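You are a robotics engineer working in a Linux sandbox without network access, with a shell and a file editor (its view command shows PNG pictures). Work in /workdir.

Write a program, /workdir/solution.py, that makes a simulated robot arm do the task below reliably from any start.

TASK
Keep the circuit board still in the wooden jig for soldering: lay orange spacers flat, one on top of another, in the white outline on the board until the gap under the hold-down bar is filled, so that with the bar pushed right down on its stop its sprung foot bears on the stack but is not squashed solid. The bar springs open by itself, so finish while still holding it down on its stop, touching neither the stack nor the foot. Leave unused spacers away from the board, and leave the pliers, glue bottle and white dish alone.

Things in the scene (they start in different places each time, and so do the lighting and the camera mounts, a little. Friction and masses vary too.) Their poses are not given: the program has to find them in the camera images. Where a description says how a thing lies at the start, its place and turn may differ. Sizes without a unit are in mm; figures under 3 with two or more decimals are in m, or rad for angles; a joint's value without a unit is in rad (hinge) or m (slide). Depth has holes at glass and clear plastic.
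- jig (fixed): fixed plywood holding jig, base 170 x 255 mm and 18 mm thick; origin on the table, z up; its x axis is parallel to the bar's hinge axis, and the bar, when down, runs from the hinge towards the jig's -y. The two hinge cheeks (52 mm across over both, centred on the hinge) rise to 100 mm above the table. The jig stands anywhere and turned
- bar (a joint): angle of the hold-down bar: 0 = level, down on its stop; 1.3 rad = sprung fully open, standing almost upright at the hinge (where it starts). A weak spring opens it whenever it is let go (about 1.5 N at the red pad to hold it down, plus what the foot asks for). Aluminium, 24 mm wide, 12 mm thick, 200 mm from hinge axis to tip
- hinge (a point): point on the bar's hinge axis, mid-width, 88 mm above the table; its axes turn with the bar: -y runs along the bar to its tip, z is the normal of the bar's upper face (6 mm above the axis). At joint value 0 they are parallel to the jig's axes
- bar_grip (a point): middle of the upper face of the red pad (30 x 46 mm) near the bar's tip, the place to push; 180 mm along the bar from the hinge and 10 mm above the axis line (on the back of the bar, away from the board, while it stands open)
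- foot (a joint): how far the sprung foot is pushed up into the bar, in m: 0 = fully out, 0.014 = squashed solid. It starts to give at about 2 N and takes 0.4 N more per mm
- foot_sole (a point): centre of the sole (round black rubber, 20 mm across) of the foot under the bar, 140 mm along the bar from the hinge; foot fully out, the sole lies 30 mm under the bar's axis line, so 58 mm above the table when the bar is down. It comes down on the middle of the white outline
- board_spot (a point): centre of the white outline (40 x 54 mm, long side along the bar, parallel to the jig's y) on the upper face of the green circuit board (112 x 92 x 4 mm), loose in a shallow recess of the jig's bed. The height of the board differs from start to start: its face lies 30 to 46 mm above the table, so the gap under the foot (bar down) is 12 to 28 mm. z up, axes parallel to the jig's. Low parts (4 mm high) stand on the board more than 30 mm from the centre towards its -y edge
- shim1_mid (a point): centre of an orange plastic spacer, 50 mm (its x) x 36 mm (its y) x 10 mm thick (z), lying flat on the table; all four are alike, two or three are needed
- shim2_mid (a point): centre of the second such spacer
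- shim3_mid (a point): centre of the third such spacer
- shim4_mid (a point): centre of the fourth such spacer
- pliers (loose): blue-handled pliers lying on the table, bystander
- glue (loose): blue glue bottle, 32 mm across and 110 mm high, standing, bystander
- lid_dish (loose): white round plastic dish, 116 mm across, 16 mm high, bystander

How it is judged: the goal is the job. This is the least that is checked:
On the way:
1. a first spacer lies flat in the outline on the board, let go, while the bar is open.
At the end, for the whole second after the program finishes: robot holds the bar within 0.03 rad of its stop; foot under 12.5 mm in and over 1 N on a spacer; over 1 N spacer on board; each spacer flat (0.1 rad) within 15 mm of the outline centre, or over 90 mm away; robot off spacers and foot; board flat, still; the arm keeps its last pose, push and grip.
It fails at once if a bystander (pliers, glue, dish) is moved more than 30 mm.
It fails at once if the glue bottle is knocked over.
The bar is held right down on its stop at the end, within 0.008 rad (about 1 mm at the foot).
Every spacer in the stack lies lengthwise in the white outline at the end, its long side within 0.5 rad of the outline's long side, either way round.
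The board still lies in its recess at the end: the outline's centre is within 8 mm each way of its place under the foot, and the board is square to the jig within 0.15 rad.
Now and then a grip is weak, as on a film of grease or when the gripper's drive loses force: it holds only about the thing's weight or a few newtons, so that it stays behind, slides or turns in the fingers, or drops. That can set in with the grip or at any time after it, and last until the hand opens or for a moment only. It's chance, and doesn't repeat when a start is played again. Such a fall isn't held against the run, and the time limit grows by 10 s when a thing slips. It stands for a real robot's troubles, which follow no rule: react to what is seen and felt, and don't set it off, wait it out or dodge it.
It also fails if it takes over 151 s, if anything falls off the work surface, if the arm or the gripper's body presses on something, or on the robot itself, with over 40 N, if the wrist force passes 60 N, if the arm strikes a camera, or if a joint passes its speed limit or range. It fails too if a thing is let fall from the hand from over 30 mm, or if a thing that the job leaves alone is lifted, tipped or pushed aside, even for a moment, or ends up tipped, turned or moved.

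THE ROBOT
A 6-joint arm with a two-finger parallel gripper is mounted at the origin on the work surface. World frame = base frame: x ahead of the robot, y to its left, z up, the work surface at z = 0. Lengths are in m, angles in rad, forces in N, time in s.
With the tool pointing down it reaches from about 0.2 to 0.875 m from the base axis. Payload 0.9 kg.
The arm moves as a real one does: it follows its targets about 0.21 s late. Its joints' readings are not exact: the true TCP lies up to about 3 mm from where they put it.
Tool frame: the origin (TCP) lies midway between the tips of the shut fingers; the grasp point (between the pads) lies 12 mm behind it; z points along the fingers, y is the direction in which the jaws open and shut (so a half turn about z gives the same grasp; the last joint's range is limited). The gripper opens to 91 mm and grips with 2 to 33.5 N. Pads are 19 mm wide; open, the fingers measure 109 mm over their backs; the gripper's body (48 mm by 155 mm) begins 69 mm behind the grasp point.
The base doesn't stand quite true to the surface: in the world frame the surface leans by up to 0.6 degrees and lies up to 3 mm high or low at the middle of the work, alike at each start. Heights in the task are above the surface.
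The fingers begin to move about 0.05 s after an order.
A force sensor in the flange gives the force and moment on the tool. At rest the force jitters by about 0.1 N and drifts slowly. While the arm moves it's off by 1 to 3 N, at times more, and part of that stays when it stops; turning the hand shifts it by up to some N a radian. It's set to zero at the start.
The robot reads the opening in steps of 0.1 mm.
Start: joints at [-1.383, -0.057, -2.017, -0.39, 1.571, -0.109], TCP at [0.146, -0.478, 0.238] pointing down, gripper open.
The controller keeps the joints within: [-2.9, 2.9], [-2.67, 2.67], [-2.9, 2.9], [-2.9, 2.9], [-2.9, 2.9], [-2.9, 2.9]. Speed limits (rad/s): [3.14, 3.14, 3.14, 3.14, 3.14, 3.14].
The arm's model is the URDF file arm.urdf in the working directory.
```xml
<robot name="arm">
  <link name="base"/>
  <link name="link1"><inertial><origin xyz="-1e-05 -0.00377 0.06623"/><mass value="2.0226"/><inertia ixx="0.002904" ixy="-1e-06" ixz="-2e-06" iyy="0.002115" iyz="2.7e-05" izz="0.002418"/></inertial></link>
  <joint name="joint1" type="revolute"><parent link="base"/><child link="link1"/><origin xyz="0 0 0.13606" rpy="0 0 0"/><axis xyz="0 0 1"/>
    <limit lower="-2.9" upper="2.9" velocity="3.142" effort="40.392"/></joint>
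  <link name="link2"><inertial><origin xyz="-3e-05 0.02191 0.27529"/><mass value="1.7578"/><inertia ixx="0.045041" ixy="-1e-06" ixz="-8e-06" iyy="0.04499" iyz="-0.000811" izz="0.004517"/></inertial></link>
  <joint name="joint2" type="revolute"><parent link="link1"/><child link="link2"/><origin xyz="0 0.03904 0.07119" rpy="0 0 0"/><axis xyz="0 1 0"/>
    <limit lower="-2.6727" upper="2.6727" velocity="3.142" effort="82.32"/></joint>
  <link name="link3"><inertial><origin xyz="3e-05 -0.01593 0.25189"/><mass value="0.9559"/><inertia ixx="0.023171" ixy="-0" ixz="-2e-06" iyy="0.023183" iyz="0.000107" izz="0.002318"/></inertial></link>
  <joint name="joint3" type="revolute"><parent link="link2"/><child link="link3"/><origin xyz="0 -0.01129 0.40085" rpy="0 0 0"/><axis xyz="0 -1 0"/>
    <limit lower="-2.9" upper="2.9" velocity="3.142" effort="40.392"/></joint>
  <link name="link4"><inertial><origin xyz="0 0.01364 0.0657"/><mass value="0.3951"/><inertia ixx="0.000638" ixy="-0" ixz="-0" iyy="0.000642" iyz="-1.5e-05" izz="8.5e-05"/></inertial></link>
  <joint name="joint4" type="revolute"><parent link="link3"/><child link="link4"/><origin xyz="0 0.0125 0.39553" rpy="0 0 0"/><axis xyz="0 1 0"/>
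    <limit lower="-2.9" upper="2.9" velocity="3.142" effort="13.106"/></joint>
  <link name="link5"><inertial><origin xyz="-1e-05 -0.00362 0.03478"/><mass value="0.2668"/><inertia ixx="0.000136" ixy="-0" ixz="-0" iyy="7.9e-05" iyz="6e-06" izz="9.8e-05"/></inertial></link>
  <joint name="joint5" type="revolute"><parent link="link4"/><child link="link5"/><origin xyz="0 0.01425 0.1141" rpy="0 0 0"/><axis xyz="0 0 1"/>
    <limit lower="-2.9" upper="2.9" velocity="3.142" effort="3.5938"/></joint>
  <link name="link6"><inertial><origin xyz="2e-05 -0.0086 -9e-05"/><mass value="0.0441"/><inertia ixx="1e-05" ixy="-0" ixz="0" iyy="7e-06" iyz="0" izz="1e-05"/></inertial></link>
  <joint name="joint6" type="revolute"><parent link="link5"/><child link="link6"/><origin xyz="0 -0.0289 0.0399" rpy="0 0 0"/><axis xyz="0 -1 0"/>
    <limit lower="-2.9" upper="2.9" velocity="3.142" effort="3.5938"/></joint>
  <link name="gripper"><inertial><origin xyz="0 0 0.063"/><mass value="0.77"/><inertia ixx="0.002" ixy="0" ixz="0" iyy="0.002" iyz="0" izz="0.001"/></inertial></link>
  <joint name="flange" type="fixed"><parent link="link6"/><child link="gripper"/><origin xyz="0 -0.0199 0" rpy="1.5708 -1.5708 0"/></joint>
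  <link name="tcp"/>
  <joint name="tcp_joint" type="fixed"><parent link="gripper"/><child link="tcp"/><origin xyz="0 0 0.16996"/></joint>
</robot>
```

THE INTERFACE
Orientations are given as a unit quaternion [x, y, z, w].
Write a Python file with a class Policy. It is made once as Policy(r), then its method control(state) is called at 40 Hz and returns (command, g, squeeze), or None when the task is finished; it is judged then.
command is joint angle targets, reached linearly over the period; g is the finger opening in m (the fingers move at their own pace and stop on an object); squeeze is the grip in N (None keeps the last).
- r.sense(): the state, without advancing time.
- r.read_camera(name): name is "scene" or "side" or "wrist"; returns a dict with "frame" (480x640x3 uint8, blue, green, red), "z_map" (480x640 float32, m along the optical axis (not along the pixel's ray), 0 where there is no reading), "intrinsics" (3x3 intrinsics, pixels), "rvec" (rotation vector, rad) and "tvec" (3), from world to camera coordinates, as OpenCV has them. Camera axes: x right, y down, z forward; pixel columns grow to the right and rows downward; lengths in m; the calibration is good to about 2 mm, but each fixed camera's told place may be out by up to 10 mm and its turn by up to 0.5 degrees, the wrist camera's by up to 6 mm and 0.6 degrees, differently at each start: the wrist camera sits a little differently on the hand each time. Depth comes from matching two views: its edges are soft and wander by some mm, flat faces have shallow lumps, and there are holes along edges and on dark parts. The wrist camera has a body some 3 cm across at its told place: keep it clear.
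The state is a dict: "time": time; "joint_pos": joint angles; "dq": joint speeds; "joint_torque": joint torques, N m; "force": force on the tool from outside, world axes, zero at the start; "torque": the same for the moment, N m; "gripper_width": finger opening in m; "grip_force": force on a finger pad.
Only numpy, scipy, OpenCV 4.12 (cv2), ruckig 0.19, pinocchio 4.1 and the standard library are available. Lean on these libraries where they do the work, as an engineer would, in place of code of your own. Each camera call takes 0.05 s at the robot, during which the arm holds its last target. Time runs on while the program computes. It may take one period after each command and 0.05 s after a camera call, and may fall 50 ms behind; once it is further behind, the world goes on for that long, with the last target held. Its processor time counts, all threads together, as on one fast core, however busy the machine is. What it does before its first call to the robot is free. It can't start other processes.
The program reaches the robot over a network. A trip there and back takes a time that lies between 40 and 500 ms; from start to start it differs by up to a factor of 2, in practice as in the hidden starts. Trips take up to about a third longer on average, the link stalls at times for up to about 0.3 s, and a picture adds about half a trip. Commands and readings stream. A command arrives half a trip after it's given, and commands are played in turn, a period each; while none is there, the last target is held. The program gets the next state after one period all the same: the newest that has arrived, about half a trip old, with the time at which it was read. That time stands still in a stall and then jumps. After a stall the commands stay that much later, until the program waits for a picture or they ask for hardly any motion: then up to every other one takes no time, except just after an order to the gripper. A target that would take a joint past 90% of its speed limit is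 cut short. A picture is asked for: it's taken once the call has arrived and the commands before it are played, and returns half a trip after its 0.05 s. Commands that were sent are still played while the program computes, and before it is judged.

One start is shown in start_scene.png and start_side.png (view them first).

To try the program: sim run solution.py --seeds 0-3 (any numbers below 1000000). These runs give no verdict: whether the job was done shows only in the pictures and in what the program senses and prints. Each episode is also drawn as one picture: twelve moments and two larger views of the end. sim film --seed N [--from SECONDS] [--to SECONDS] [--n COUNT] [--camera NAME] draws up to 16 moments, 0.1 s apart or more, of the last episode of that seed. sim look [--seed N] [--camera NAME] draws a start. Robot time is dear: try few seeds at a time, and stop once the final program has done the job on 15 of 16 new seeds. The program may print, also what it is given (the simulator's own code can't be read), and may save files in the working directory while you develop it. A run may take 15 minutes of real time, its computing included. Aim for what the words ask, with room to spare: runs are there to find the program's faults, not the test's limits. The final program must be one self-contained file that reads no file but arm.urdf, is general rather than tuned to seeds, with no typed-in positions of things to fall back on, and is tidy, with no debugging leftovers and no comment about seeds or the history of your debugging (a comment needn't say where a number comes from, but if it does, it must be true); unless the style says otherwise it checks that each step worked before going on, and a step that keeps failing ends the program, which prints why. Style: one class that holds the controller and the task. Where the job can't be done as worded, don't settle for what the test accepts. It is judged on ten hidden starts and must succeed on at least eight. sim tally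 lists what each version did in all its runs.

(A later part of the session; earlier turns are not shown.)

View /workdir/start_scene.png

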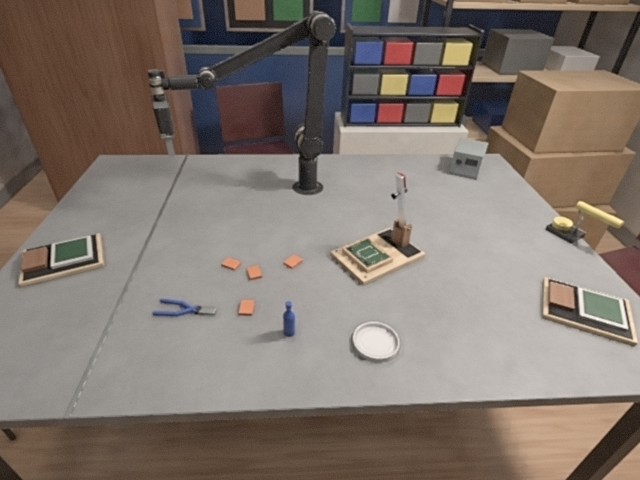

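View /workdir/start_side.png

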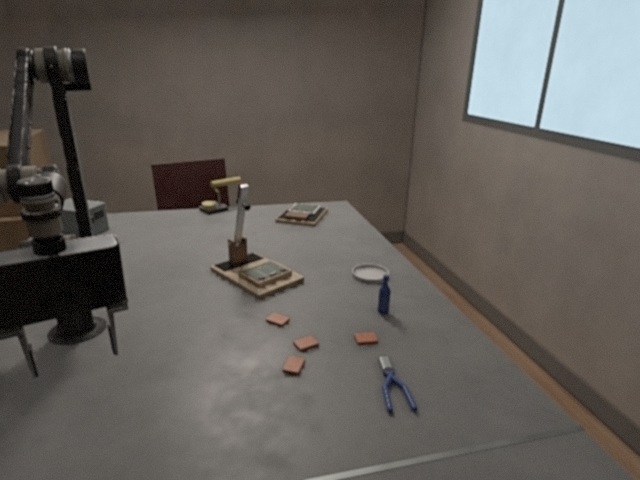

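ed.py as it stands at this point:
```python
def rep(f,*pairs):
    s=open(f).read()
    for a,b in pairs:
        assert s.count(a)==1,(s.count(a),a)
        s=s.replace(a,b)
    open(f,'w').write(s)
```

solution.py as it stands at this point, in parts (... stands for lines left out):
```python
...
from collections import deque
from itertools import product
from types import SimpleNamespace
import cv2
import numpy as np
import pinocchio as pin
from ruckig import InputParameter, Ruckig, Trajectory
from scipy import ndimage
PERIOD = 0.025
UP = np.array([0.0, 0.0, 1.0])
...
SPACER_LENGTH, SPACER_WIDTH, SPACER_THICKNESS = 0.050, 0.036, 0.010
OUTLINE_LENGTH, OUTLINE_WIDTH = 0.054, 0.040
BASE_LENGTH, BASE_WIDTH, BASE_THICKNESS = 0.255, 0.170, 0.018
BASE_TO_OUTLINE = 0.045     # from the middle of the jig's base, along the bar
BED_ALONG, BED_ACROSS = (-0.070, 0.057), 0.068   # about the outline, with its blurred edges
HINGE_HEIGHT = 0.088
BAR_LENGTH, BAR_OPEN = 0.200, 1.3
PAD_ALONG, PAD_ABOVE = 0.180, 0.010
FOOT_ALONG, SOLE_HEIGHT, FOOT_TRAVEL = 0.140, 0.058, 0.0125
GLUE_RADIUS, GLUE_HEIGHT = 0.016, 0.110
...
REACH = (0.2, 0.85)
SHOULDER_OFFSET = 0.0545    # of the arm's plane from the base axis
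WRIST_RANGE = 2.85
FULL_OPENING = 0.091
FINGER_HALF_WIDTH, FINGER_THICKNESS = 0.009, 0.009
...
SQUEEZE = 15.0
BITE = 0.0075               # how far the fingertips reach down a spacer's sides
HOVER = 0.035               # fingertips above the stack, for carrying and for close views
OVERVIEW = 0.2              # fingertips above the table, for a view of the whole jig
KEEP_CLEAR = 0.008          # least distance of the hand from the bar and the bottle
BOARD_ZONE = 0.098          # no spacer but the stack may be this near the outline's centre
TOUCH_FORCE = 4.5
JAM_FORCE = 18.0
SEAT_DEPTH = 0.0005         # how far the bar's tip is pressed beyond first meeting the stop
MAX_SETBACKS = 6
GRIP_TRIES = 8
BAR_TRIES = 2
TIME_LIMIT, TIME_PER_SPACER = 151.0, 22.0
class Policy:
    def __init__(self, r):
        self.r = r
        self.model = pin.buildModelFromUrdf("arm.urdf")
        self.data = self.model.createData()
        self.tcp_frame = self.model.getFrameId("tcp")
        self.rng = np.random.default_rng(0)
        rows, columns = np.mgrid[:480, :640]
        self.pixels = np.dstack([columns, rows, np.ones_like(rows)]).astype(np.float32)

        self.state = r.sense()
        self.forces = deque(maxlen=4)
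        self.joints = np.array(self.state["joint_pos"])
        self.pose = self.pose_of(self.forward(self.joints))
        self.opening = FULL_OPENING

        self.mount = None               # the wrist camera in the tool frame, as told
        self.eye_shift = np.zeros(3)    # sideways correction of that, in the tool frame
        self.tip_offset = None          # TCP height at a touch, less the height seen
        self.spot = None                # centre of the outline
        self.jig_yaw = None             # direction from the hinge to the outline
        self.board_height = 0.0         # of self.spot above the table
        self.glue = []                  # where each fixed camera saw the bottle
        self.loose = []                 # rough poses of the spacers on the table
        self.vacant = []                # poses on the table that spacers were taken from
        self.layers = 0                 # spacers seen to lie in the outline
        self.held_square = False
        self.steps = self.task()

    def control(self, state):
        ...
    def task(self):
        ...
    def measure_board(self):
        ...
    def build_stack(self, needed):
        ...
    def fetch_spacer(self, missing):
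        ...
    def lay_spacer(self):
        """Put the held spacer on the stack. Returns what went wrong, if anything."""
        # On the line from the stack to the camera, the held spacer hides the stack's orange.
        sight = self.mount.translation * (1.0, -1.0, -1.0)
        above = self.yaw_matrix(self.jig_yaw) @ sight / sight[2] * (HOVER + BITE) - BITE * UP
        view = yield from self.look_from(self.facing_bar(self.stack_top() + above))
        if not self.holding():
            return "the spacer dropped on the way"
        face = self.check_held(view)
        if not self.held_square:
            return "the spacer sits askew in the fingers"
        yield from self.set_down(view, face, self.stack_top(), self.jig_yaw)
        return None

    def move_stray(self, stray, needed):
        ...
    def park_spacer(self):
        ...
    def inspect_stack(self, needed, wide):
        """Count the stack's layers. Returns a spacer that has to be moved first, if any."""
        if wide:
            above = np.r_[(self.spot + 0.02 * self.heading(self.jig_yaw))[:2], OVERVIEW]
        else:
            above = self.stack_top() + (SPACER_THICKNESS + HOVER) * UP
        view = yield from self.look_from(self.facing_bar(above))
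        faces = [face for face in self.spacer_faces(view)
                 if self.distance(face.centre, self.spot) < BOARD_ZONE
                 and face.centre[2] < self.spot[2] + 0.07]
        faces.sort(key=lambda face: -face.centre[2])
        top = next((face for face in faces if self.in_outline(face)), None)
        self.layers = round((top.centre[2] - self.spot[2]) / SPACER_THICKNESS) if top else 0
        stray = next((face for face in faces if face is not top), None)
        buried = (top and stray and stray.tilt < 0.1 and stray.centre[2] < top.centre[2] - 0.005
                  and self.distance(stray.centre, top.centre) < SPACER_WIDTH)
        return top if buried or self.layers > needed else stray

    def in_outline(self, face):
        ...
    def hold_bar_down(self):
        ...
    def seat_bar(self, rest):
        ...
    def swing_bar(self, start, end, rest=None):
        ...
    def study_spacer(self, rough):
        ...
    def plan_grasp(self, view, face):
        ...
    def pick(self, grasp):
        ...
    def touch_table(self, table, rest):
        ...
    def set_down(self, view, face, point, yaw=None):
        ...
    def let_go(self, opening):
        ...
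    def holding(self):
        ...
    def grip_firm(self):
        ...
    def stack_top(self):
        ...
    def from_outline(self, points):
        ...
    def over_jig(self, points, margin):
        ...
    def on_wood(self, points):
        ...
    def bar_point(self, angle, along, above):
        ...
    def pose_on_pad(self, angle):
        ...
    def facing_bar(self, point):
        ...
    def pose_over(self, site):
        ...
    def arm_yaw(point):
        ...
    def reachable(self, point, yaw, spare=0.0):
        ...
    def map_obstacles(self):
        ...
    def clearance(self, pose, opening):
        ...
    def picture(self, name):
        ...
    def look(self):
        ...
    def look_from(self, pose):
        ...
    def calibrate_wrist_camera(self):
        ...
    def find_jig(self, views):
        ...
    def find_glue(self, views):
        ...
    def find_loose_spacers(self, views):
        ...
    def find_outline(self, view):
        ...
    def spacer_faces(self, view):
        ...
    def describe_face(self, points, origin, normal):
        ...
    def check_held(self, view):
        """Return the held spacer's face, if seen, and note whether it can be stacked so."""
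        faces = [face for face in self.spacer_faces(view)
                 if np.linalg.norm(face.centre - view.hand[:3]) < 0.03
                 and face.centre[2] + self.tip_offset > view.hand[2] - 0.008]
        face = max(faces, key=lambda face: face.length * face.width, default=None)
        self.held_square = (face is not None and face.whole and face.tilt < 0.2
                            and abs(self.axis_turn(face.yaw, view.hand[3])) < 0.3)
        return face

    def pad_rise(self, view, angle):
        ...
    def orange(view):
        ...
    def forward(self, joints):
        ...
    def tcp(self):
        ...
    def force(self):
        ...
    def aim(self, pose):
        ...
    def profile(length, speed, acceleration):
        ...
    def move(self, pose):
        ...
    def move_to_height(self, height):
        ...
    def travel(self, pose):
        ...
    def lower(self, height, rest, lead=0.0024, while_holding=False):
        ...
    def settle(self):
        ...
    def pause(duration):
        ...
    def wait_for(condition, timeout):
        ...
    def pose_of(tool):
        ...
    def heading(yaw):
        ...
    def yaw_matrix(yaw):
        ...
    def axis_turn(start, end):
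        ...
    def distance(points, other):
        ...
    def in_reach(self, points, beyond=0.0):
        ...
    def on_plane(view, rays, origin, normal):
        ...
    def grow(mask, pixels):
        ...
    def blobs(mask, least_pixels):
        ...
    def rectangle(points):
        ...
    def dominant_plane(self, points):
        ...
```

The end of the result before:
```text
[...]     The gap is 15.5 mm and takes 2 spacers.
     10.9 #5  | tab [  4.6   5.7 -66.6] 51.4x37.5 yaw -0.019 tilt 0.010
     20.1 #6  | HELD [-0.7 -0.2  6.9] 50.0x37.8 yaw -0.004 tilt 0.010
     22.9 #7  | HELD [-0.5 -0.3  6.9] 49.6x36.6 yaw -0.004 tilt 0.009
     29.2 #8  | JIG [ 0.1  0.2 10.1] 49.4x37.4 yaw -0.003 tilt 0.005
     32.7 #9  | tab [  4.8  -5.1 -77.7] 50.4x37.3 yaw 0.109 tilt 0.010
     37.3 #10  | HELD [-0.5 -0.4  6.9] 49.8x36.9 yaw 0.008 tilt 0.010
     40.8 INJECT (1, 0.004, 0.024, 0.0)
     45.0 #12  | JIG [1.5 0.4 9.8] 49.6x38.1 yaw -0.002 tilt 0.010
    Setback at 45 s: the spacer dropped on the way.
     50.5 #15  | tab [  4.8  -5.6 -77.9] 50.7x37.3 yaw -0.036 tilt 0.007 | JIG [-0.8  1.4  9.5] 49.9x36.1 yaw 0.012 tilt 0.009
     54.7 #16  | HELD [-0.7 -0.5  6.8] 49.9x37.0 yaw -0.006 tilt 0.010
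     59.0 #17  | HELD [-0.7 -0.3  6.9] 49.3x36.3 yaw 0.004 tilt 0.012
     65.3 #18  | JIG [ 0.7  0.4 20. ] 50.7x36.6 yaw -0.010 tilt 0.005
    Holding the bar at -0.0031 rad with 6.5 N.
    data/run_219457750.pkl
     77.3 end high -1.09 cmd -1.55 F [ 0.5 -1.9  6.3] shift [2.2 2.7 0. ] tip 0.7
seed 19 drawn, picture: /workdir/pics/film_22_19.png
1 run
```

```bash
cd /workdir; grep -c held_ahead solution.py; python3 - <<'E'
from ed import rep
rep('solution.py',
("""        above = self.yaw_matrix(self.jig_yaw) @ sight / sight[2] * (HOVER + BITE) - BITE * UP
        view = yield from self.look_from(self.facing_bar(self.stack_top() + above))
""","""        offset = sight / sight[2] * (HOVER + BITE) - (self.held_ahead, 0.0, BITE)
        above = self.stack_top() + self.yaw_matrix(self.jig_yaw) @ offset
        view = yield from self.look_from(self.facing_bar(above))
"""),
("        self.held_square = False\n","        self.held_square = False        # whether the held spacer can be stacked as it is\n        self.held_ahead = 0.0           # its centre from the TCP, towards the camera\n"),
("""view.hand[3])) < 0.3)
""","""view.hand[3])) < 0.3)
        if self.held_square:
            self.held_ahead = (face.centre - view.hand[:3]) @ self.heading(view.hand[3])
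"""),
("        self.loose = []                 #","        self.obstacles = None           # spheres, as rows of (x, y, z, radius)\n        self.loose = []                 #"),
("""        stray = next((face for face in faces if face is not top), None)
""","""        if top:
            print(f"The stack is {self.layers} high, its top "
                  f"{self.distance(top.centre, self.spot) * 1000:.1f} mm off centre.")
        stray = next((face for face in faces if face is not top), None)
"""))
E
awk 'length>100{print FILENAME": "FNR}' solution.py; sed -n 1,400p solution.py
```

```bash
cd /workdir; sed -n '401,$p' solution.py
```

```text
0
solution.py: 618
solution.py: 856
"""Stack spacers on the circuit board in the jig, then hold the bar down on its stop.

The fixed cameras give a rough map and the wrist camera measures everything that is touched.
The hand always points down, so a pose is (x, y, z, yaw), with the yaw towards the side that
carries the camera. Steps that take time are generators that yield once per control period.
Units are m, rad, N and s.
"""
from collections import deque
from itertools import product
from types import SimpleNamespace

import cv2
import numpy as np
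import pinocchio as pin
from ruckig import InputParameter, Ruckig, Trajectory
from scipy import ndimage

PERIOD = 0.025
UP = np.array([0.0, 0.0, 1.0])

# The things.
SPACER_LENGTH, SPACER_WIDTH, SPACER_THICKNESS = 0.050, 0.036, 0.010
OUTLINE_LENGTH, OUTLINE_WIDTH = 0.054, 0.040
BASE_LENGTH, BASE_WIDTH, BASE_THICKNESS = 0.255, 0.170, 0.018
BASE_TO_OUTLINE = 0.045     # from the middle of the jig's base, along the bar
BED_ALONG, BED_ACROSS = (-0.070, 0.057), 0.068   # about the outline, with its blurred edges
HINGE_HEIGHT = 0.088
BAR_LENGTH, BAR_OPEN = 0.200, 1.3
PAD_ALONG, PAD_ABOVE = 0.180, 0.010
FOOT_ALONG, SOLE_HEIGHT, FOOT_TRAVEL = 0.140, 0.058, 0.0125
GLUE_RADIUS, GLUE_HEIGHT = 0.016, 0.110

# The robot.
REACH = (0.2, 0.85)
SHOULDER_OFFSET = 0.0545    # of the arm's plane from the base axis
WRIST_RANGE = 2.85
FULL_OPENING = 0.091
FINGER_HALF_WIDTH, FINGER_THICKNESS = 0.009, 0.009

# The way of working.
SQUEEZE = 15.0
BITE = 0.0075               # how far the fingertips reach down a spacer's sides
HOVER = 0.035               # fingertips above the stack, for carrying and for close views
OVERVIEW = 0.2              # fingertips above the table, for a view of the whole jig
KEEP_CLEAR = 0.008          # least distance of the hand from the bar and the bottle
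BOARD_ZONE = 0.098          # no spacer but the stack may be this near the outline's centre
TOUCH_FORCE = 4.5
JAM_FORCE = 18.0
SEAT_DEPTH = 0.0005         # how far the bar's tip is pressed beyond first meeting the stop
MAX_SETBACKS = 6
GRIP_TRIES = 8
BAR_TRIES = 2
TIME_LIMIT, TIME_PER_SPACER = 151.0, 22.0


class Policy:
    def __init__(self, r):
        self.r = r
        self.model = pin.buildModelFromUrdf("arm.urdf")
        self.data = self.model.createData()
        self.tcp_frame = self.model.getFrameId("tcp")
        self.rng = np.random.default_rng(0)
        rows, columns = np.mgrid[:480, :640]
        self.pixels = np.dstack([columns, rows, np.ones_like(rows)]).astype(np.float32)

        self.state = r.sense()
        self.forces = deque(maxlen=4)
        self.joints = np.array(self.state["joint_pos"])
        self.pose = self.pose_of(self.forward(self.joints))
        self.opening = FULL_OPENING

        self.mount = None               # the wrist camera in the tool frame, as told
        self.eye_shift = np.zeros(3)    # sideways correction of that, in the tool frame
        self.tip_offset = None          # TCP height at a touch, less the height seen
        self.spot = None                # centre of the outline
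        self.jig_yaw = None             # direction from the hinge to the outline
        self.board_height = 0.0         # of self.spot above the table
        self.glue = []                  # where each fixed camera saw the bottle
        self.obstacles = None           # spheres, as rows of (x, y, z, radius)
        self.loose = []                 # rough poses of the spacers on the table
        self.vacant = []                # poses on the table that spacers were taken from
        self.layers = 0                 # spacers seen to lie in the outline
        self.held_square = False        # whether the held spacer can be stacked as it is
        self.held_ahead = 0.0           # its centre from the TCP, towards the camera
        self.steps = self.task()

    def control(self, state):
        self.state = state
        self.forces.append(state["force"])
        try:
            next(self.steps)
        except StopIteration:
            return None
        except RuntimeError as reason:
            print(f"Giving up: {reason}.")
            return None
        return self.joints, self.opening, SQUEEZE

    # ---------------------------------------------------------------- the task

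    def task(self):
        self.calibrate_wrist_camera()
        views = [self.picture("scene"), self.picture("side")]
        self.find_jig(views)
        self.find_glue(views)
        self.find_loose_spacers(views)
        yield from self.measure_board()
        gap = SOLE_HEIGHT - self.board_height
        # The count that brings the foot nearest to the middle of its travel.
        needed = round((gap - SEAT_DEPTH * FOOT_ALONG / BAR_LENGTH + FOOT_TRAVEL / 2)
                       / SPACER_THICKNESS)
        print(f"The gap is {gap * 1000:.1f} mm and takes {needed} spacers.")
        yield from self.build_stack(needed)
        yield from self.hold_bar_down()

    def measure_board(self):
        """Fix the outline's pose and height, first from afar and then from close by."""
        for height in (0.11, HOVER):
            for shift in (0.0, 0.025, 0.05):
                above = self.spot + shift * self.heading(self.jig_yaw) + height * UP
                view = yield from self.look_from(self.facing_bar(above))
                if self.find_outline(view):
                    break
            else:
                raise RuntimeError("the white outline is not to be seen")
        if abs(self.axis_turn(self.facing_bar(self.spot)[3], self.jig_yaw)) > 0.1:
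            raise RuntimeError("the wrist cannot turn far enough for the way the jig stands")

    def build_stack(self, needed):
        """Lay spacers until the stack is seen to be complete, with no other spacer near it."""
        stray, setbacks = None, 0
        while stray is not None or self.layers < needed:
            before = self.layers
            if stray is None:
                trouble = yield from self.fetch_spacer(needed - self.layers)
                trouble = trouble or (yield from self.lay_spacer())
            else:
                trouble = yield from self.move_stray(stray, needed)
            if self.holding():
                yield from self.park_spacer()
            stray = yield from self.inspect_stack(needed, wide=bool(trouble or stray))
            if not trouble and (stray is not None or self.layers < min(before + 1, needed)):
                trouble = "the stack did not grow as it should"
            if trouble:
                setbacks += 1
                if setbacks > MAX_SETBACKS:
                    raise RuntimeError(f"stacking keeps failing, last because {trouble}")
                print(f"Setback at {self.state['time']:.0f} s: {trouble}.")
                self.loose = []

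    def fetch_spacer(self, missing):
        """Get a square hold of a spacer from the table. Returns what went wrong, if anything."""
        if not self.loose:
            self.find_loose_spacers([self.picture("scene"), self.picture("side")])
        for _ in range(GRIP_TRIES):
            if not self.loose:
                break
            rough = self.loose.pop(0)
            grasp = yield from self.study_spacer(rough)
            # One that has fallen awkwardly takes a second grip, so it is used if time allows.
            hurried = self.state["time"] + (missing + 2) * TIME_PER_SPACER > TIME_LIMIT
            if grasp is None or (not grasp.plain and hurried and len(self.loose) >= missing):
                continue
            trouble = yield from self.pick(grasp)
            if trouble:
                print(f"Gripping again at {self.state['time']:.0f} s: {trouble}.")
                self.loose.insert(0, rough)
            elif self.held_square:
                return None
            else:
                self.loose.insert(0, (yield from self.park_spacer()))
        return "no spacer on the table could be gripped"

    def lay_spacer(self):
        """Put the held spacer on the stack. Returns what went wrong, if anything."""
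        # On the line from the stack to the camera, the held spacer hides the stack's orange.
        sight = self.mount.translation * (1.0, -1.0, -1.0)
        offset = sight / sight[2] * (HOVER + BITE) - (self.held_ahead, 0.0, BITE)
        above = self.stack_top() + self.yaw_matrix(self.jig_yaw) @ offset
        view = yield from self.look_from(self.facing_bar(above))
        if not self.holding():
            return "the spacer dropped on the way"
        face = self.check_held(view)
        if not self.held_square:
            return "the spacer sits askew in the fingers"
        yield from self.set_down(view, face, self.stack_top(), self.jig_yaw)
        return None

    def move_stray(self, stray, needed):
        """Pick up a misplaced spacer and stack it if it can be. Returns what went wrong."""
        grasp = yield from self.study_spacer(np.r_[stray.centre, stray.yaw])
        if grasp is None and self.layers:
            # The stack may be in the fingers' way, so its top goes first.
            grasp = yield from self.study_spacer(np.r_[self.stack_top(), self.jig_yaw])
        if grasp is None:
            return "a misplaced spacer on the jig cannot be gripped"
        trouble = yield from self.pick(grasp)
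        if trouble or not self.held_square:
            return trouble
        other = yield from self.inspect_stack(needed, wide=True)
        if other is None and self.layers < needed:
            return (yield from self.lay_spacer())
        return None

    def park_spacer(self):
        """Lay the held spacer where one was taken from the table, and return that site."""
        if not self.vacant:
            raise RuntimeError("no free place is known to put a spacer down")
        site = self.vacant.pop()
        view = yield from self.look_from(self.pose_over(site))
        if self.holding():
            yield from self.set_down(view, self.check_held(view), site[:3])
        return site

    def inspect_stack(self, needed, wide):
        """Count the stack's layers. Returns a spacer that has to be moved first, if any."""
        if wide:
            above = np.r_[(self.spot + 0.02 * self.heading(self.jig_yaw))[:2], OVERVIEW]
        else:
            above = self.stack_top() + (SPACER_THICKNESS + HOVER) * UP
        view = yield from self.look_from(self.facing_bar(above))
        faces = [face for face in self.spacer_faces(view)
                 if self.distance(face.centre, self.spot) < BOARD_ZONE
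                 and face.centre[2] < self.spot[2] + 0.07]
        faces.sort(key=lambda face: -face.centre[2])
        top = next((face for face in faces if self.in_outline(face)), None)
        self.layers = round((top.centre[2] - self.spot[2]) / SPACER_THICKNESS) if top else 0
        if top:
            print(f"The stack is {self.layers} high, its top "
                  f"{self.distance(top.centre, self.spot) * 1000:.1f} mm off centre.")
        stray = next((face for face in faces if face is not top), None)
        buried = (top and stray and stray.tilt < 0.1 and stray.centre[2] < top.centre[2] - 0.005
                  and self.distance(stray.centre, top.centre) < SPACER_WIDTH)
        return top if buried or self.layers > needed else stray

    def in_outline(self, face):
        return (face.whole and face.tilt < 0.07 and self.distance(face.centre, self.spot) < 0.005
                and abs(self.axis_turn(face.yaw, self.jig_yaw)) < 0.12)

    def hold_bar_down(self):
        """Swing the bar down with the shut fingertips on its pad and seat it on its stop."""
        behind, nearly_down = BAR_OPEN + 0.15, 0.01
        self.opening = 0.0
        for _ in range(BAR_TRIES):
            yield from self.travel(self.pose_on_pad(behind))
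            yield from self.settle()
            rest = self.force()
            reached = yield from self.swing_bar(behind, nearly_down, rest)
            if reached == nearly_down and (yield from self.seat_bar(rest)):
                return
            print(f"Setback at {self.state['time']:.0f} s: the bar is not on its stop.")
            view = yield from self.look()
            if self.pad_rise(view, reached) is not None:
                yield from self.swing_bar(reached, behind)
        raise RuntimeError("the bar does not come down on its stop")

    def seat_bar(self, rest):
        """Press until the bar is seen to bear on its stop. Returns whether it does.

        The stop gives under a hard push, so the bar's angle sets the push, not the force.
        """
        for _ in range(8):
            view = yield from self.look()
            rise, push = self.pad_rise(view, 0.0), (self.force() - rest)[2]
            if rise is None or push > JAM_FORCE:
                return False
            if abs(rise + SEAT_DEPTH) < 0.00025:
                print(f"Holding the bar at {rise / BAR_LENGTH:+.4f} rad with {push:.1f} N.")
                return True
            yield from self.move_to_height(self.pose[2] - np.clip(1.2 * (rise + SEAT_DEPTH),
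                                                                  -0.002, 0.002))
        return False

    def swing_bar(self, start, end, rest=None):
        """Follow the pad's arc and return the angle reached. With `rest`, stop if it jams."""
        yield from self.move(self.pose_on_pad(start))
        for share in self.profile(abs(end - start) * PAD_ALONG, speed=0.07, acceleration=0.1):
            angle = start + share * (end - start)
            self.aim(self.pose_on_pad(angle))
            yield
            if rest is not None and np.linalg.norm(self.force() - rest) > JAM_FORCE:
                return angle
        return end

    # ---------------------------------------------------------------- handling a spacer

    def study_spacer(self, rough):
        """Look closely at the spacer near a rough pose and return a grasp for it, if any."""
        view = yield from self.look_from(self.pose_over(rough))
        faces = [face for face in self.spacer_faces(view)
                 if self.distance(face.centre, rough) < 0.035]
        if not faces:
            return None
        return self.plan_grasp(view, min(faces, key=lambda f: self.distance(f.centre, rough)))

    def plan_grasp(self, view, face):
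        """The best grasp that has room for the fingers and the hand, or None."""
        hand = self.grow(view.points[..., 2] > view.hand[2] - 0.012, 8)
        around = view.points[~hand & (self.distance(view.points, face.centre) < 0.07)]
        across = np.cross(face.normal, face.axis)
        sides = ((across, face.axis, face.width, 0.0), (face.axis, across, face.length, 8.0))
        options = []
        for (jaw, free, width, penalty), slide, play, flip in product(
                sides, np.linspace(-0.018, 0.018, 5), (0.011, 0.006, 0.003), (-1, 1)):
            middle = face.centre + slide * free
            yaw = np.arctan2(jaw[1], jaw[0]) + flip * np.pi / 2
            opening = width + 2 * play
            local = np.abs((around - middle) @ self.yaw_matrix(yaw))
            under = ((local[:, 0] < FINGER_HALF_WIDTH + 0.002)
                     & (local[:, 1] > opening / 2)
                     & (local[:, 1] < opening / 2 + FINGER_THICKNESS))
            edge = middle[2] - abs(jaw[2]) * width / 2
            tip = edge - BITE
            if under.sum() > 20:
                tip = max(tip, np.sort(around[under, 2])[-20] + 0.001)
            pose = self.reachable(np.r_[middle[:2], tip], yaw)
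            if (edge - tip < 0.0035 or opening > FULL_OPENING
                    or abs(self.axis_turn(pose[3], yaw)) > 0.01
                    or self.clearance(pose, opening) < KEEP_CLEAR):
                continue
            cost = (penalty + 25 * abs(jaw[2]) + 250 * abs(slide) - 200 * play
                    + 1000 * (tip - edge) + abs(pose[3] - self.pose[3]))
            options.append((cost, pose, opening, width))
        if not options:
            return None
        _, pose, opening, width = min(options, key=lambda option: option[0])
        table = view.table @ np.r_[face.centre[:2], 1.0]
        return SimpleNamespace(
            pose=pose, opening=opening, width=width, site=np.r_[face.centre[:2], table, pose[3]],
            plain=face.whole and face.tilt < 0.07 and face.centre[2] - table < 0.013)

    def pick(self, grasp):
        """Grip a spacer and lift it a little. Returns what went wrong, if anything."""
        rest = self.force()
        self.opening = grasp.opening
        yield from self.travel(np.r_[grasp.pose[:2], self.pose[2], grasp.pose[3]])
        if self.tip_offset is None:
            yield from self.touch_table(grasp.site[2], rest)
        depth = grasp.pose[2] + self.tip_offset
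        yield from self.move_to_height(depth + (0.0 if grasp.plain else 0.012))
        if (yield from self.lower(depth, rest)):
            yield from self.move_to_height(self.pose[2] + 0.0015)

        self.opening = max(grasp.width - 0.02, 0.0)
        if not (yield from self.wait_for(self.grip_firm, 2.0)):
            yield from self.let_go(grasp.opening)
            return "the fingers got no firm hold"
        yield from self.move_to_height(self.pose[2] + 0.02)
        view = yield from self.look()
        if not self.holding():
            return "the spacer stayed behind"
        face = self.check_held(view)
        if grasp.plain:
            if (not self.grip_firm() or face is None or face.tilt > 0.15
                    or face.centre[2] + self.tip_offset - view.hand[2] < 0.003):
                yield from self.set_down(view, face, grasp.site[:3])
                return "the spacer was slipping in the fingers"
            roomy = not self.over_jig(grasp.site[:3], 0.04)
            self.vacant.insert(len(self.vacant) if roomy else 0, grasp.site)
        return None

    def touch_table(self, table, rest):
        """Tie the wrist camera's heights to the fingertips by feeling for the table."""
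        yield from self.move_to_height(table + 0.008)
        if not (yield from self.lower(table - 0.009, rest, lead=0.0016)):
            raise RuntimeError("the table is not felt where it is seen")
        self.tip_offset = self.pose[2] - table
        yield from self.move_to_height(self.pose[2] + SPACER_THICKNESS - BITE)
        yield from self.settle()

    def set_down(self, view, face, point, yaw=None):
        """Lower the held spacer on to a point, lengthwise to `yaw` if given, and let go."""
        rest = self.force()
        if face is None:
            pose, slack = np.r_[point + self.tip_offset * UP, self.pose[3]], SPACER_WIDTH
        else:
            turn = 0.0 if yaw is None else self.axis_turn(face.yaw, yaw)
            offset = self.yaw_matrix(turn) @ (face.centre - view.hand[:3])
            pose = self.reachable(point + SPACER_THICKNESS * UP - offset, view.hand[3] + turn)
            # The quick part ends above where the spacer would lie if it dropped meanwhile.
            slack = BITE + 0.001 + SPACER_LENGTH / 2 * np.sin(face.tilt)
        yield from self.move(np.r_[pose[:2], min(pose[2] + slack, self.pose[2]), pose[3]])
        yield from self.lower(pose[2], rest, while_holding=True)
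        if self.holding():
            yield from self.let_go(self.state["gripper_width"] + 0.014)
        else:
            yield from self.move_to_height(self.pose[2] + HOVER)

    def let_go(self, opening):
        self.opening = opening
        if not (yield from self.wait_for(
                lambda: self.state["gripper_width"] > opening - 0.008, 3.0)):
            raise RuntimeError("the gripper does not open")
        yield from self.move_to_height(self.pose[2] + BITE + HOVER)

    def holding(self):
        """Whether something keeps the fingers from shutting as far as they were told to."""
        return self.state["gripper_width"] > self.opening + 0.006

    def grip_firm(self):
```

```text
        return self.state["grip_force"] > SQUEEZE / 2

    # ---------------------------------------------------------------- places and clearances

    def stack_top(self):
        return self.spot + self.layers * SPACER_THICKNESS * UP

    def from_outline(self, points):
        """Points as (along the bar, across it, up) from the outline's centre."""
        return np.moveaxis((points - self.spot) @ self.yaw_matrix(self.jig_yaw), -1, 0)

    def over_jig(self, points, margin):
        along, across, _ = self.from_outline(points)
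        return ((np.abs(along + BASE_TO_OUTLINE) < BASE_LENGTH / 2 + margin)
                & (np.abs(across) < BASE_WIDTH / 2 + margin))

    def on_wood(self, points):
        """Which points belong to the jig's base, bed or cheeks, whose hue is near orange."""
        along, across, up = self.from_outline(points)
        base = self.over_jig(points, 0.0) & (up + self.board_height < BASE_THICKNESS + 0.004)
        bed = (BED_ALONG[0] < along) & (along < BED_ALONG[1]) & (np.abs(across) < BED_ACROSS)
        return base | (bed & (up < 0.004)) | (np.hypot(along + FOOT_ALONG, across) < 0.04)

    def bar_point(self, angle, along, above):
        ahead = self.heading(self.jig_yaw)
        hinge = self.spot - FOOT_ALONG * ahead + (HINGE_HEIGHT - self.board_height) * UP
        cos, sin = np.cos(angle), np.sin(angle)
        return hinge + along * (cos * ahead + sin * UP) + above * (cos * UP - sin * ahead)

    def pose_on_pad(self, angle):
        """The fingertips' leading edge pivots on the pad, so that they end on its middle."""
        edge = self.bar_point(angle, PAD_ALONG + FINGER_HALF_WIDTH, PAD_ABOVE)
        return self.facing_bar(
            edge - FINGER_HALF_WIDTH * self.heading(self.jig_yaw) + self.tip_offset * UP)

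    def facing_bar(self, point):
        """The pose at a point that has the camera on the side away from the hinge."""
        return self.reachable(point, self.jig_yaw)

    def pose_over(self, site):
        """A pose for looking at a site: along its yaw and low if there is room for that."""
        low = max(site[2] + 0.05, self.stack_top()[2] + HOVER)
        nearest = self.jig_yaw + self.axis_turn(self.jig_yaw, site[3])
        for height, yaw in product((low, max(low, 0.15)), (nearest, nearest + np.pi, self.jig_yaw)):
            pose = self.reachable(np.r_[site[:2], height], yaw, spare=0.3)
            if (abs(self.axis_turn(pose[3], yaw)) < 0.01 or yaw == self.jig_yaw) and \
                    self.clearance(pose, FULL_OPENING) > KEEP_CLEAR:
                return pose
        raise RuntimeError("the hand has no room above a spacer")

    @staticmethod
    def arm_yaw(point):
        return np.arctan2(point[1], point[0]) - np.arcsin(SHOULDER_OFFSET / np.hypot(*point[:2]))

    def reachable(self, point, yaw, spare=0.0):
        """The pose at a point with the nearest yaw that the last joint's range allows."""
        arm = self.arm_yaw(point)
        wrist = (yaw - arm + np.pi) % (2 * np.pi) - np.pi
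        return np.r_[point, arm + np.clip(wrist, spare - WRIST_RANGE, WRIST_RANGE - spare)]

    def map_obstacles(self):
        """Cover the hinge, the open bar with its foot, and the bottle with spheres."""
        hinge = self.bar_point(0.0, 0.0, 0.0)
        spheres = [[*(hinge - down * UP), 0.034] for down in (0.005, 0.03, 0.055)]
        spheres += [[*self.bar_point(BAR_OPEN, along, 0.0), 0.017]
                    for along in np.linspace(0.0, BAR_LENGTH, 17)]
        spheres += [[*self.bar_point(BAR_OPEN, FOOT_ALONG, above), 0.012]
                    for above in (-0.025, 0.025)]
        spheres += [[*place, z, GLUE_RADIUS + 0.008] for place in self.glue
                    for z in np.linspace(0.01, GLUE_HEIGHT - 0.01, 7)]
        self.obstacles = np.array(spheres)

    def clearance(self, pose, opening):
        """Least distance between the obstacles and boxes round the hand and the wrist."""
        jaw = opening / 2
        boxes = (  # yaw, centre above the TCP, half sizes
            (pose[3], (0.0, 0.0, 0.036), (0.010, jaw + FINGER_THICKNESS, 0.036)),   # fingers
            (pose[3], (0.0, 0.0, 0.076), (0.020, jaw + 0.035, 0.006)),              # carriages
            (pose[3], (0.0, 0.0, 0.125), (0.024, 0.078, 0.045)),                    # body
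            (pose[3], (0.06, 0.013, 0.15), (0.04, 0.02, 0.02)),                     # camera
            (self.arm_yaw(pose), (-0.077, 0.0, 0.215), (0.11, 0.035, 0.04)))        # wrist
        offsets, radii = self.obstacles[:, :3] - pose[:3], self.obstacles[:, 3]
        gaps = (np.maximum(np.abs(offsets @ self.yaw_matrix(yaw) - centre) - half, 0.0)
                for yaw, centre, half in boxes)
        return min((np.linalg.norm(gap, axis=1) - radii).min() for gap in gaps)

    # ---------------------------------------------------------------- seeing

    def picture(self, name):
        """Take a picture and give each pixel a world point and a height above the table."""
        shot = self.r.read_camera(name)
        rotation = cv2.Rodrigues(np.asarray(shot["rvec"], float))[0]
        camera = pin.SE3(rotation, np.ravel(shot["tvec"]).astype(float)).inverse()
        view = SimpleNamespace(image=shot["frame"], eye=camera.translation.copy(),
                               projection=np.asarray(shot["intrinsics"]) @ rotation)
        if name == "wrist":
            if self.mount is None:
                self.mount = self.forward(self.joints).inverse() * camera
            view.tool = camera * self.mount.inverse()
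            view.hand = self.pose_of(view.tool)
            view.eye += view.tool.rotation @ self.eye_shift
        depth = cv2.medianBlur(shot["z_map"], 3)
        depth[depth == 0] = np.nan
        view.rays = cv2.transform(self.pixels, np.linalg.inv(view.projection))
        view.points = view.eye.astype(np.float32) + view.rays * depth[..., None]

        sample = view.points[::5, ::5].reshape(-1, 3)
        sample = sample[self.in_reach(sample)]
        design = np.c_[sample[:, :2], np.ones(len(sample))]
        view.table = np.zeros(3)
        for band in (0.014, 0.004, 0.002, 0.0015) if name == "wrist" else (0.03, 0.01, 0.006):
            near = np.abs(sample[:, 2] - design @ view.table) < band
            view.table = np.linalg.lstsq(design[near], sample[near, 2], rcond=None)[0]
        view.height = view.points @ np.float32([*-view.table[:2], 1.0]) - view.table[2]
        return view

    def look(self):
        yield from self.pause(0.45)
        view = self.picture("wrist")
        yield from self.pause(self.forces.maxlen * PERIOD)
        return view

    def look_from(self, pose):
        if not self.holding():
            self.opening = FULL_OPENING
        yield from self.travel(pose)
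        return (yield from self.look())

    def calibrate_wrist_camera(self):
        """Shift the camera so that the open fingers are seen where they are."""
        view = self.picture("wrist")
        x, y, z = ((view.points.reshape(-1, 3) - view.tool.translation) @ view.tool.rotation).T
        pads = (z > -0.033) & (z < -0.01) & (np.abs(np.abs(y) - FULL_OPENING / 2) < 0.015)
        if min((pads & (y < 0)).sum(), (pads & (y > 0)).sum()) < 200:
            raise RuntimeError("the wrist camera does not see the fingers")
        front = np.percentile(x[pads], 85)
        inner = pads & (x < front - 0.003) & (x > front - 0.012)
        middle = (np.median(y[inner & (y < 0)]) + np.median(y[inner & (y > 0)])) / 2
        self.eye_shift = np.array([FINGER_HALF_WIDTH - front, -middle, 0.0])

    def find_jig(self, views):
        """Match a top view with a slab that has bare table round it and a post at one end."""
        cell, half = 0.008, 22
        points = np.vstack([view.points[self.in_reach(view.points, 0.1)] for view in views])
        heights = np.hstack([view.height[self.in_reach(view.points, 0.1)] for view in views])
        edges = np.arange(0.0, 1.0, cell), np.arange(-1.0, 1.0, cell)
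        bare, raised, tall = (
            np.histogram2d(*points[(low < heights) & (heights < high), :2].T, edges)[0]
            for low, high in ((-0.02, 0.011), (0.011, 0.11), (0.06, 0.2)))
        top = np.float32(np.dstack([(raised - bare) / np.maximum(raised + bare, 1), tall > 1]))
        grid = cell * np.dstack(np.mgrid[-half:half + 1, -half:half + 1])
        matches = []
        for yaw in np.arange(-np.pi, np.pi, 0.06):
            along, across = np.moveaxis(grid @ self.yaw_matrix(yaw)[:2, :2], -1, 0)
            outside = np.maximum(np.abs(along) - BASE_LENGTH / 2, np.abs(across) - BASE_WIDTH / 2)
            slab, ring = outside < 0, (outside > 0) & (outside < 0.025)
            post = np.hypot(along - BASE_TO_OUTLINE + FOOT_ALONG, across) < 0.035
            template = np.dstack([slab / slab.sum() - ring / ring.sum(), post / post.sum()])
            _, score, _, (column, row) = cv2.minMaxLoc(
                cv2.matchTemplate(top, np.float32(template), cv2.TM_CCORR))
            matches.append((score, yaw, edges[0][row + half], edges[1][column + half]))
        score, self.jig_yaw, x, y = max(matches)
        if score < 1.3:
            raise RuntimeError("the jig is not to be seen")
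        spot = (x + cell / 2, y + cell / 2, 0.0) + BASE_TO_OUTLINE * self.heading(self.jig_yaw)
        self.board_height = float(np.median(heights[self.distance(points, spot) < 0.03]))
        self.spot = spot + self.board_height * UP

    def find_glue(self, views):
        """The bottle is whatever stands tall on the table apart from the jig."""
        for view in views:
            tall = ((view.height > 0.04) & (view.height < GLUE_HEIGHT)
                    & self.in_reach(view.points, beyond=0.1) & ~self.over_jig(view.points, 0.03))
            for box, blob in self.blobs(tall, 60):
                self.glue.append(np.median(view.points[box][blob, :2], axis=0))
        self.map_obstacles()

    def find_loose_spacers(self, views):
        """List the orange patches on the table, those nearest the board first."""
        self.loose = []
        hinge = self.bar_point(0.0, 0.0, 0.0)
        for view in views:
            low = self.in_reach(view.points) & (np.abs(view.height - 0.01) < 0.02)
            normal = np.r_[-view.table[:2], 1.0]
            level = (view.table[2] + SPACER_THICKNESS / 2) * UP
            for box, blob in self.blobs(self.orange(view) & low, 30):
                patch = self.on_plane(view, view.rays[box][blob], level, normal)
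                centre, length, _, yaw = self.rectangle(patch[:, :2])
                if (0.025 < length < 0.12 and self.distance(centre, hinge) > 0.07
                        and self.distance(centre, self.spot) > BASE_WIDTH / 2
                        and all(self.distance(centre, known) > 0.035 for known in self.loose)):
                    self.loose.append(np.r_[centre, SPACER_THICKNESS, yaw])
        self.loose.sort(key=lambda place: (
            any(self.distance(place, bottle) < 0.11 for bottle in self.glue),
            self.distance(place, self.spot)))

    def find_outline(self, view):
        """Match the outline in a top view of the board. Returns whether it was found."""
        board = self.distance(view.points, self.spot) < 0.022
        if board.sum() < 500:
            return False
        middle = np.r_[self.spot[:2], np.median(view.points[board, 2])]
        step, size, rim = 0.0005, 280, 8
        length, width = round(OUTLINE_LENGTH / step), round(OUTLINE_WIDTH / step)
        template = np.zeros((width + 2 * rim + 1, length + 2 * rim + 1), np.float32)
        cv2.rectangle(template, (rim, rim), (rim + length, rim + width), 1.0, 2)
        template = cv2.GaussianBlur(template, (0, 0), 1.5)
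        whiteness = view.image.min(axis=2)
        lines = cv2.morphologyEx(whiteness, cv2.MORPH_TOPHAT, np.ones((11, 11), np.uint8))
        matches = []
        for yaw in self.jig_yaw + np.linspace(-0.2, 0.2, 41):
            axes = step * self.yaw_matrix(yaw)[:, :2]
            corner = middle - axes @ (size / 2, size / 2)
            top = cv2.warpPerspective(lines, view.projection @ np.c_[axes, corner - view.eye],
                                      (size, size), flags=cv2.INTER_LINEAR | cv2.WARP_INVERSE_MAP)
            scores = cv2.matchTemplate(top.astype(np.float32), template, cv2.TM_CCOEFF_NORMED)
            _, score, _, (u, v) = cv2.minMaxLoc(scores)
            matches.append((score, yaw, corner + axes @ (u + rim + length / 2, v + rim + width / 2)))
        score, yaw, spot = max(matches, key=lambda match: match[0])
        if score < 0.55:
            return False
        self.jig_yaw, self.spot = yaw, spot
        self.board_height = float(np.median(view.height[board]))
        self.map_obstacles()
        return True

    def spacer_faces(self, view):
        """The upward faces of the spacers in a wrist view, told apart by their planes."""
        orange = self.orange(view)
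        faces = []
        for box, blob in self.blobs(orange, 300):
            points = view.points[box]
            left = (ndimage.binary_erosion(blob, iterations=2) & np.isfinite(points[..., 2])
                    & ~self.on_wood(points))
            while left.sum() > 200:
                origin, normal = self.dominant_plane(points[left])
                rise = (points - origin) @ normal
                flat = left & (np.abs(rise) < 0.002)
                labels, count = ndimage.label(ndimage.binary_opening(flat, iterations=3))
                if count == 0:
                    break
                core = labels == np.argmax(np.bincount(labels.ravel())[1:]) + 1
                # Depth is soft at the edges, so the colour image says where the face ends.
                patch = blob & self.grow(core, 2.2 / np.linalg.norm(origin - view.eye))
                left &= ~patch
                if normal[2] < 0.5:
                    continue
                # The pads mirror a held spacer, but darkly and above its plane.
                red = view.image[box][..., 2]
                patch &= ~(rise > 0.003) & (red > 0.45 * np.median(red[core]))
                patch = ndimage.binary_opening(patch, iterations=2)
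                top = self.on_plane(view, view.rays[box][patch], origin, normal)
                # Unlike the top, the sides have no orange a whole spacer or stack below them.
                stacked = self.distance(origin, self.spot) < 0.01 and origin[2] < view.hand[2]
                depth = origin[2] - self.spot[2] if stacked else SPACER_THICKNESS
                below = (top - depth * normal - view.eye) @ view.projection.T
                top = top[ndimage.map_coordinates(orange, below.T[[1, 0]] / below.T[2], order=0)]
                if len(top) > 200:
                    faces.append(self.describe_face(top, origin, normal))
        return [face for face in faces if face.width > 0.007 and face.length > 0.02]

    def describe_face(self, points, origin, normal):
        basis = pin.Quaternion.FromTwoVectors(UP, normal).matrix()[:, :2]
        centre, length, width, angle = self.rectangle((points - origin) @ basis)
        axis = basis @ self.heading(angle)[:2]
        return SimpleNamespace(
            centre=origin + basis @ centre, normal=normal, axis=axis, length=length, width=width,
            yaw=np.arctan2(axis[1], axis[0]), tilt=np.arccos(min(normal[2], 1.0)),
            whole=abs(length - SPACER_LENGTH) < 0.006 and abs(width - SPACER_WIDTH) < 0.006)

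    def check_held(self, view):
        """Return the held spacer's face, if seen, and note whether it can be stacked so."""
        faces = [face for face in self.spacer_faces(view)
                 if np.linalg.norm(face.centre - view.hand[:3]) < 0.03
                 and face.centre[2] + self.tip_offset > view.hand[2] - 0.008]
        face = max(faces, key=lambda face: face.length * face.width, default=None)
        self.held_square = (face is not None and face.whole and face.tilt < 0.2
                            and abs(self.axis_turn(face.yaw, view.hand[3])) < 0.3)
        if self.held_square:
            self.held_ahead = (face.centre - view.hand[:3]) @ self.heading(view.hand[3])
        return face

    def pad_rise(self, view, angle):
        """How far above its place at a bar angle the pad's free end is seen, or None."""
        end = self.bar_point(angle, PAD_ALONG + FINGER_HALF_WIDTH + 0.007, PAD_ABOVE)
        rises = (view.height[self.distance(view.points, end) < 0.008]
                 - (end[2] - self.spot[2] + self.board_height))
        rises = rises[np.abs(rises) < 0.012]
        return float(np.median(rises)) if len(rises) > 500 else None

    @staticmethod
    def orange(view):
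        """Pixels of the spacers' hue, even if pale with glare, taking the table as grey."""
        grey = np.median(view.image[::5, ::5][np.abs(view.height[::5, ::5]) < 0.003], axis=0)
        image = cv2.GaussianBlur(view.image, (3, 3), 0) * np.float32(grey.mean() / grey)
        blue, green, red = cv2.split(image)
        pale = (red > 1.15 * green + 4) & (green - blue < 0.42 * (red - blue))
        vivid = (red > 1.33 * green + 4) & (green - blue < 0.52 * (red - blue))
        return cv2.medianBlur((pale | vivid).astype(np.uint8), 3) > 0

    # ---------------------------------------------------------------- moving

    def forward(self, joints):
        pin.framesForwardKinematics(self.model, self.data, np.asarray(joints))
        return self.data.oMf[self.tcp_frame].copy()

    def tcp(self):
        return self.forward(self.state["joint_pos"]).translation.copy()

    def force(self):
        return np.mean(self.forces, axis=0)

    def aim(self, pose):
        """Set the joint targets for a pose close to the last one."""
        rotation = pin.rpy.rpyToMatrix(np.pi, 0.0, pose[3])
        joints = self.joints
        for _ in range(3):
            tool = self.forward(joints)
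            error = np.r_[pose[:3] - tool.translation, pin.log3(rotation @ tool.rotation.T)]
            jacobian = pin.computeFrameJacobian(
                self.model, self.data, joints, self.tcp_frame, pin.LOCAL_WORLD_ALIGNED)
            joints = joints + np.linalg.solve(jacobian, error)
        if (np.any(np.abs(joints) > self.model.upperPositionLimit)
                or np.any(np.abs(joints - self.joints) > self.model.velocityLimit * PERIOD)):
            raise RuntimeError("the way leads out of the arm's reach")
        self.joints, self.pose = joints, np.array(pose)

    @staticmethod
    def profile(length, speed, acceleration):
        """The share of a way that is covered after each period of a jerk-limited move."""
        if length < 1e-4:
            return [1.0]
        request, trajectory = InputParameter(1), Trajectory(1)
        request.current_position, request.target_position = [0.0], [length]
        request.max_velocity, request.max_acceleration = [speed], [acceleration]
        request.max_jerk = [8 * acceleration]
        Ruckig(1).calculate(request, trajectory)
        times = np.arange(PERIOD, trajectory.duration, PERIOD)
        return [trajectory.at_time(time)[0][0] / length for time in times] + [1.0]

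    def move(self, pose):
        start, way = self.pose, pose - self.pose
        length = max(np.linalg.norm(way[:3]), 0.25 * abs(way[3]))
        for share in self.profile(length, speed=0.35, acceleration=0.9):
            self.aim(start + share * way)
            yield

    def move_to_height(self, height):
        yield from self.move(np.r_[self.pose[:2], height, self.pose[3]])

    def travel(self, pose):
        """Go up, across and down, as low as the stack, the bottle and the bar allow."""
        lowest = max(self.pose[2], pose[2], self.stack_top()[2] + HOVER)
        opening = max(self.opening, self.state["gripper_width"])
        for height in np.arange(lowest, 0.4, 0.04):
            ends = [np.r_[end[:2], height, end[3]] for end in (self.pose, pose)]
            if all(self.clearance(via, opening) > KEEP_CLEAR for via in np.linspace(*ends, 30)):
                for via in (*ends, pose):
                    yield from self.move(via)
                return
        raise RuntimeError("there is no free way for the hand")

    def lower(self, height, rest, lead=0.0024, while_holding=False):
        """Feel the way down to a height. Returns whether a touch ended it sooner.

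        The arm is stiff and its readings come late, so the target is never more than `lead`
        below the height last read: that bounds the force, however slow the link is.
        """
        for _ in range(round(20.0 / PERIOD)):
            now = self.tcp()[2]
            if (self.force() - rest)[2] > TOUCH_FORCE and np.abs(self.state["dq"]).max() < 0.03:
                yield from self.move_to_height(now)
                return True
            if now < height + 0.0005 or (while_holding and not self.holding()):
                return False
            target = min(self.pose[2], max(height, now - lead))
            self.aim(np.r_[self.pose[:2], target, self.pose[3]])
            yield
        raise RuntimeError("the hand does not come down")

    def settle(self):
        if not (yield from self.wait_for(
                lambda: np.linalg.norm(self.tcp() - self.pose[:3]) < 0.0005, 4.0)):
            raise RuntimeError("the arm does not reach its target")

    @staticmethod
    def pause(duration):
        for _ in range(round(duration / PERIOD)):
            yield

    @staticmethod
    def wait_for(condition, timeout):
        for _ in range(round(timeout / PERIOD)):
            yield
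            if condition():
                return True
        return False

    # ---------------------------------------------------------------- geometry

    @staticmethod
    def pose_of(tool):
        return np.r_[tool.translation, np.arctan2(tool.rotation[1, 0], tool.rotation[0, 0])]

    @staticmethod
    def heading(yaw):
        return np.array([np.cos(yaw), np.sin(yaw), 0.0])

    @staticmethod
    def yaw_matrix(yaw):
        return pin.rpy.rpyToMatrix(0.0, 0.0, float(yaw))

    @staticmethod
    def axis_turn(start, end):
        """The least turn from one direction to another, either way round."""
        return (end - start + np.pi / 2) % np.pi - np.pi / 2

    @staticmethod
    def distance(points, other):
        """Distance as seen from above."""
        return np.hypot(points[..., 0] - other[0], points[..., 1] - other[1])

    def in_reach(self, points, beyond=0.0):
        radius = self.distance(points, (0.0, 0.0))
        return (points[..., 0] > 0.0) & (radius > REACH[0]) & (radius < REACH[1] + beyond)

    @staticmethod
    def on_plane(view, rays, origin, normal):
        return view.eye + rays * ((origin - view.eye) @ normal / (rays @ normal))[:, None]

    @staticmethod
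    def grow(mask, pixels):
        return cv2.distanceTransform((~mask).astype(np.uint8), cv2.DIST_L2, 3) <= pixels

    @staticmethod
    def blobs(mask, least_pixels):
        """The large connected parts of a mask, each as a crop and a mask within that."""
        labels, _ = ndimage.label(mask)
        parts = ((box, labels[box] == label)
                 for label, box in enumerate(ndimage.find_objects(labels), 1))
        return [(box, blob) for box, blob in parts if blob.sum() >= least_pixels]

    @staticmethod
    def rectangle(points):
        """Centre, length, width and long direction of the least rectangle round 2D points."""
        centre, (first, second), degrees = cv2.minAreaRect(np.float32(points * 1000))
        angle = np.radians(degrees) + (np.pi / 2 if second > first else 0.0)
        return np.array(centre) / 1000, max(first, second) / 1000, min(first, second) / 1000, angle

    def dominant_plane(self, points):
        """A point and the upward normal of the plane that most of the points lie on (RANSAC)."""
        points = points[::len(points) // 1500 + 1].astype(float)
        a, b, c = self.rng.choice(points, (3, 60), replace=False)
        normals = np.cross(b - a, c - a)
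        normals /= np.linalg.norm(normals, axis=1, keepdims=True)
        best = np.argmax((np.abs(points @ normals.T - (a * normals).sum(axis=1)) < 0.001).sum(axis=0))
        origin, normal = a[best], normals[best]
        for _ in range(3):
            near = points[np.abs((points - origin) @ normal) < 0.001]
            origin, normal = near.mean(axis=0), np.linalg.eigh(np.cov(near.T))[1][:, 0]
        return origin, normal if normal[2] > 0 else -normal
```

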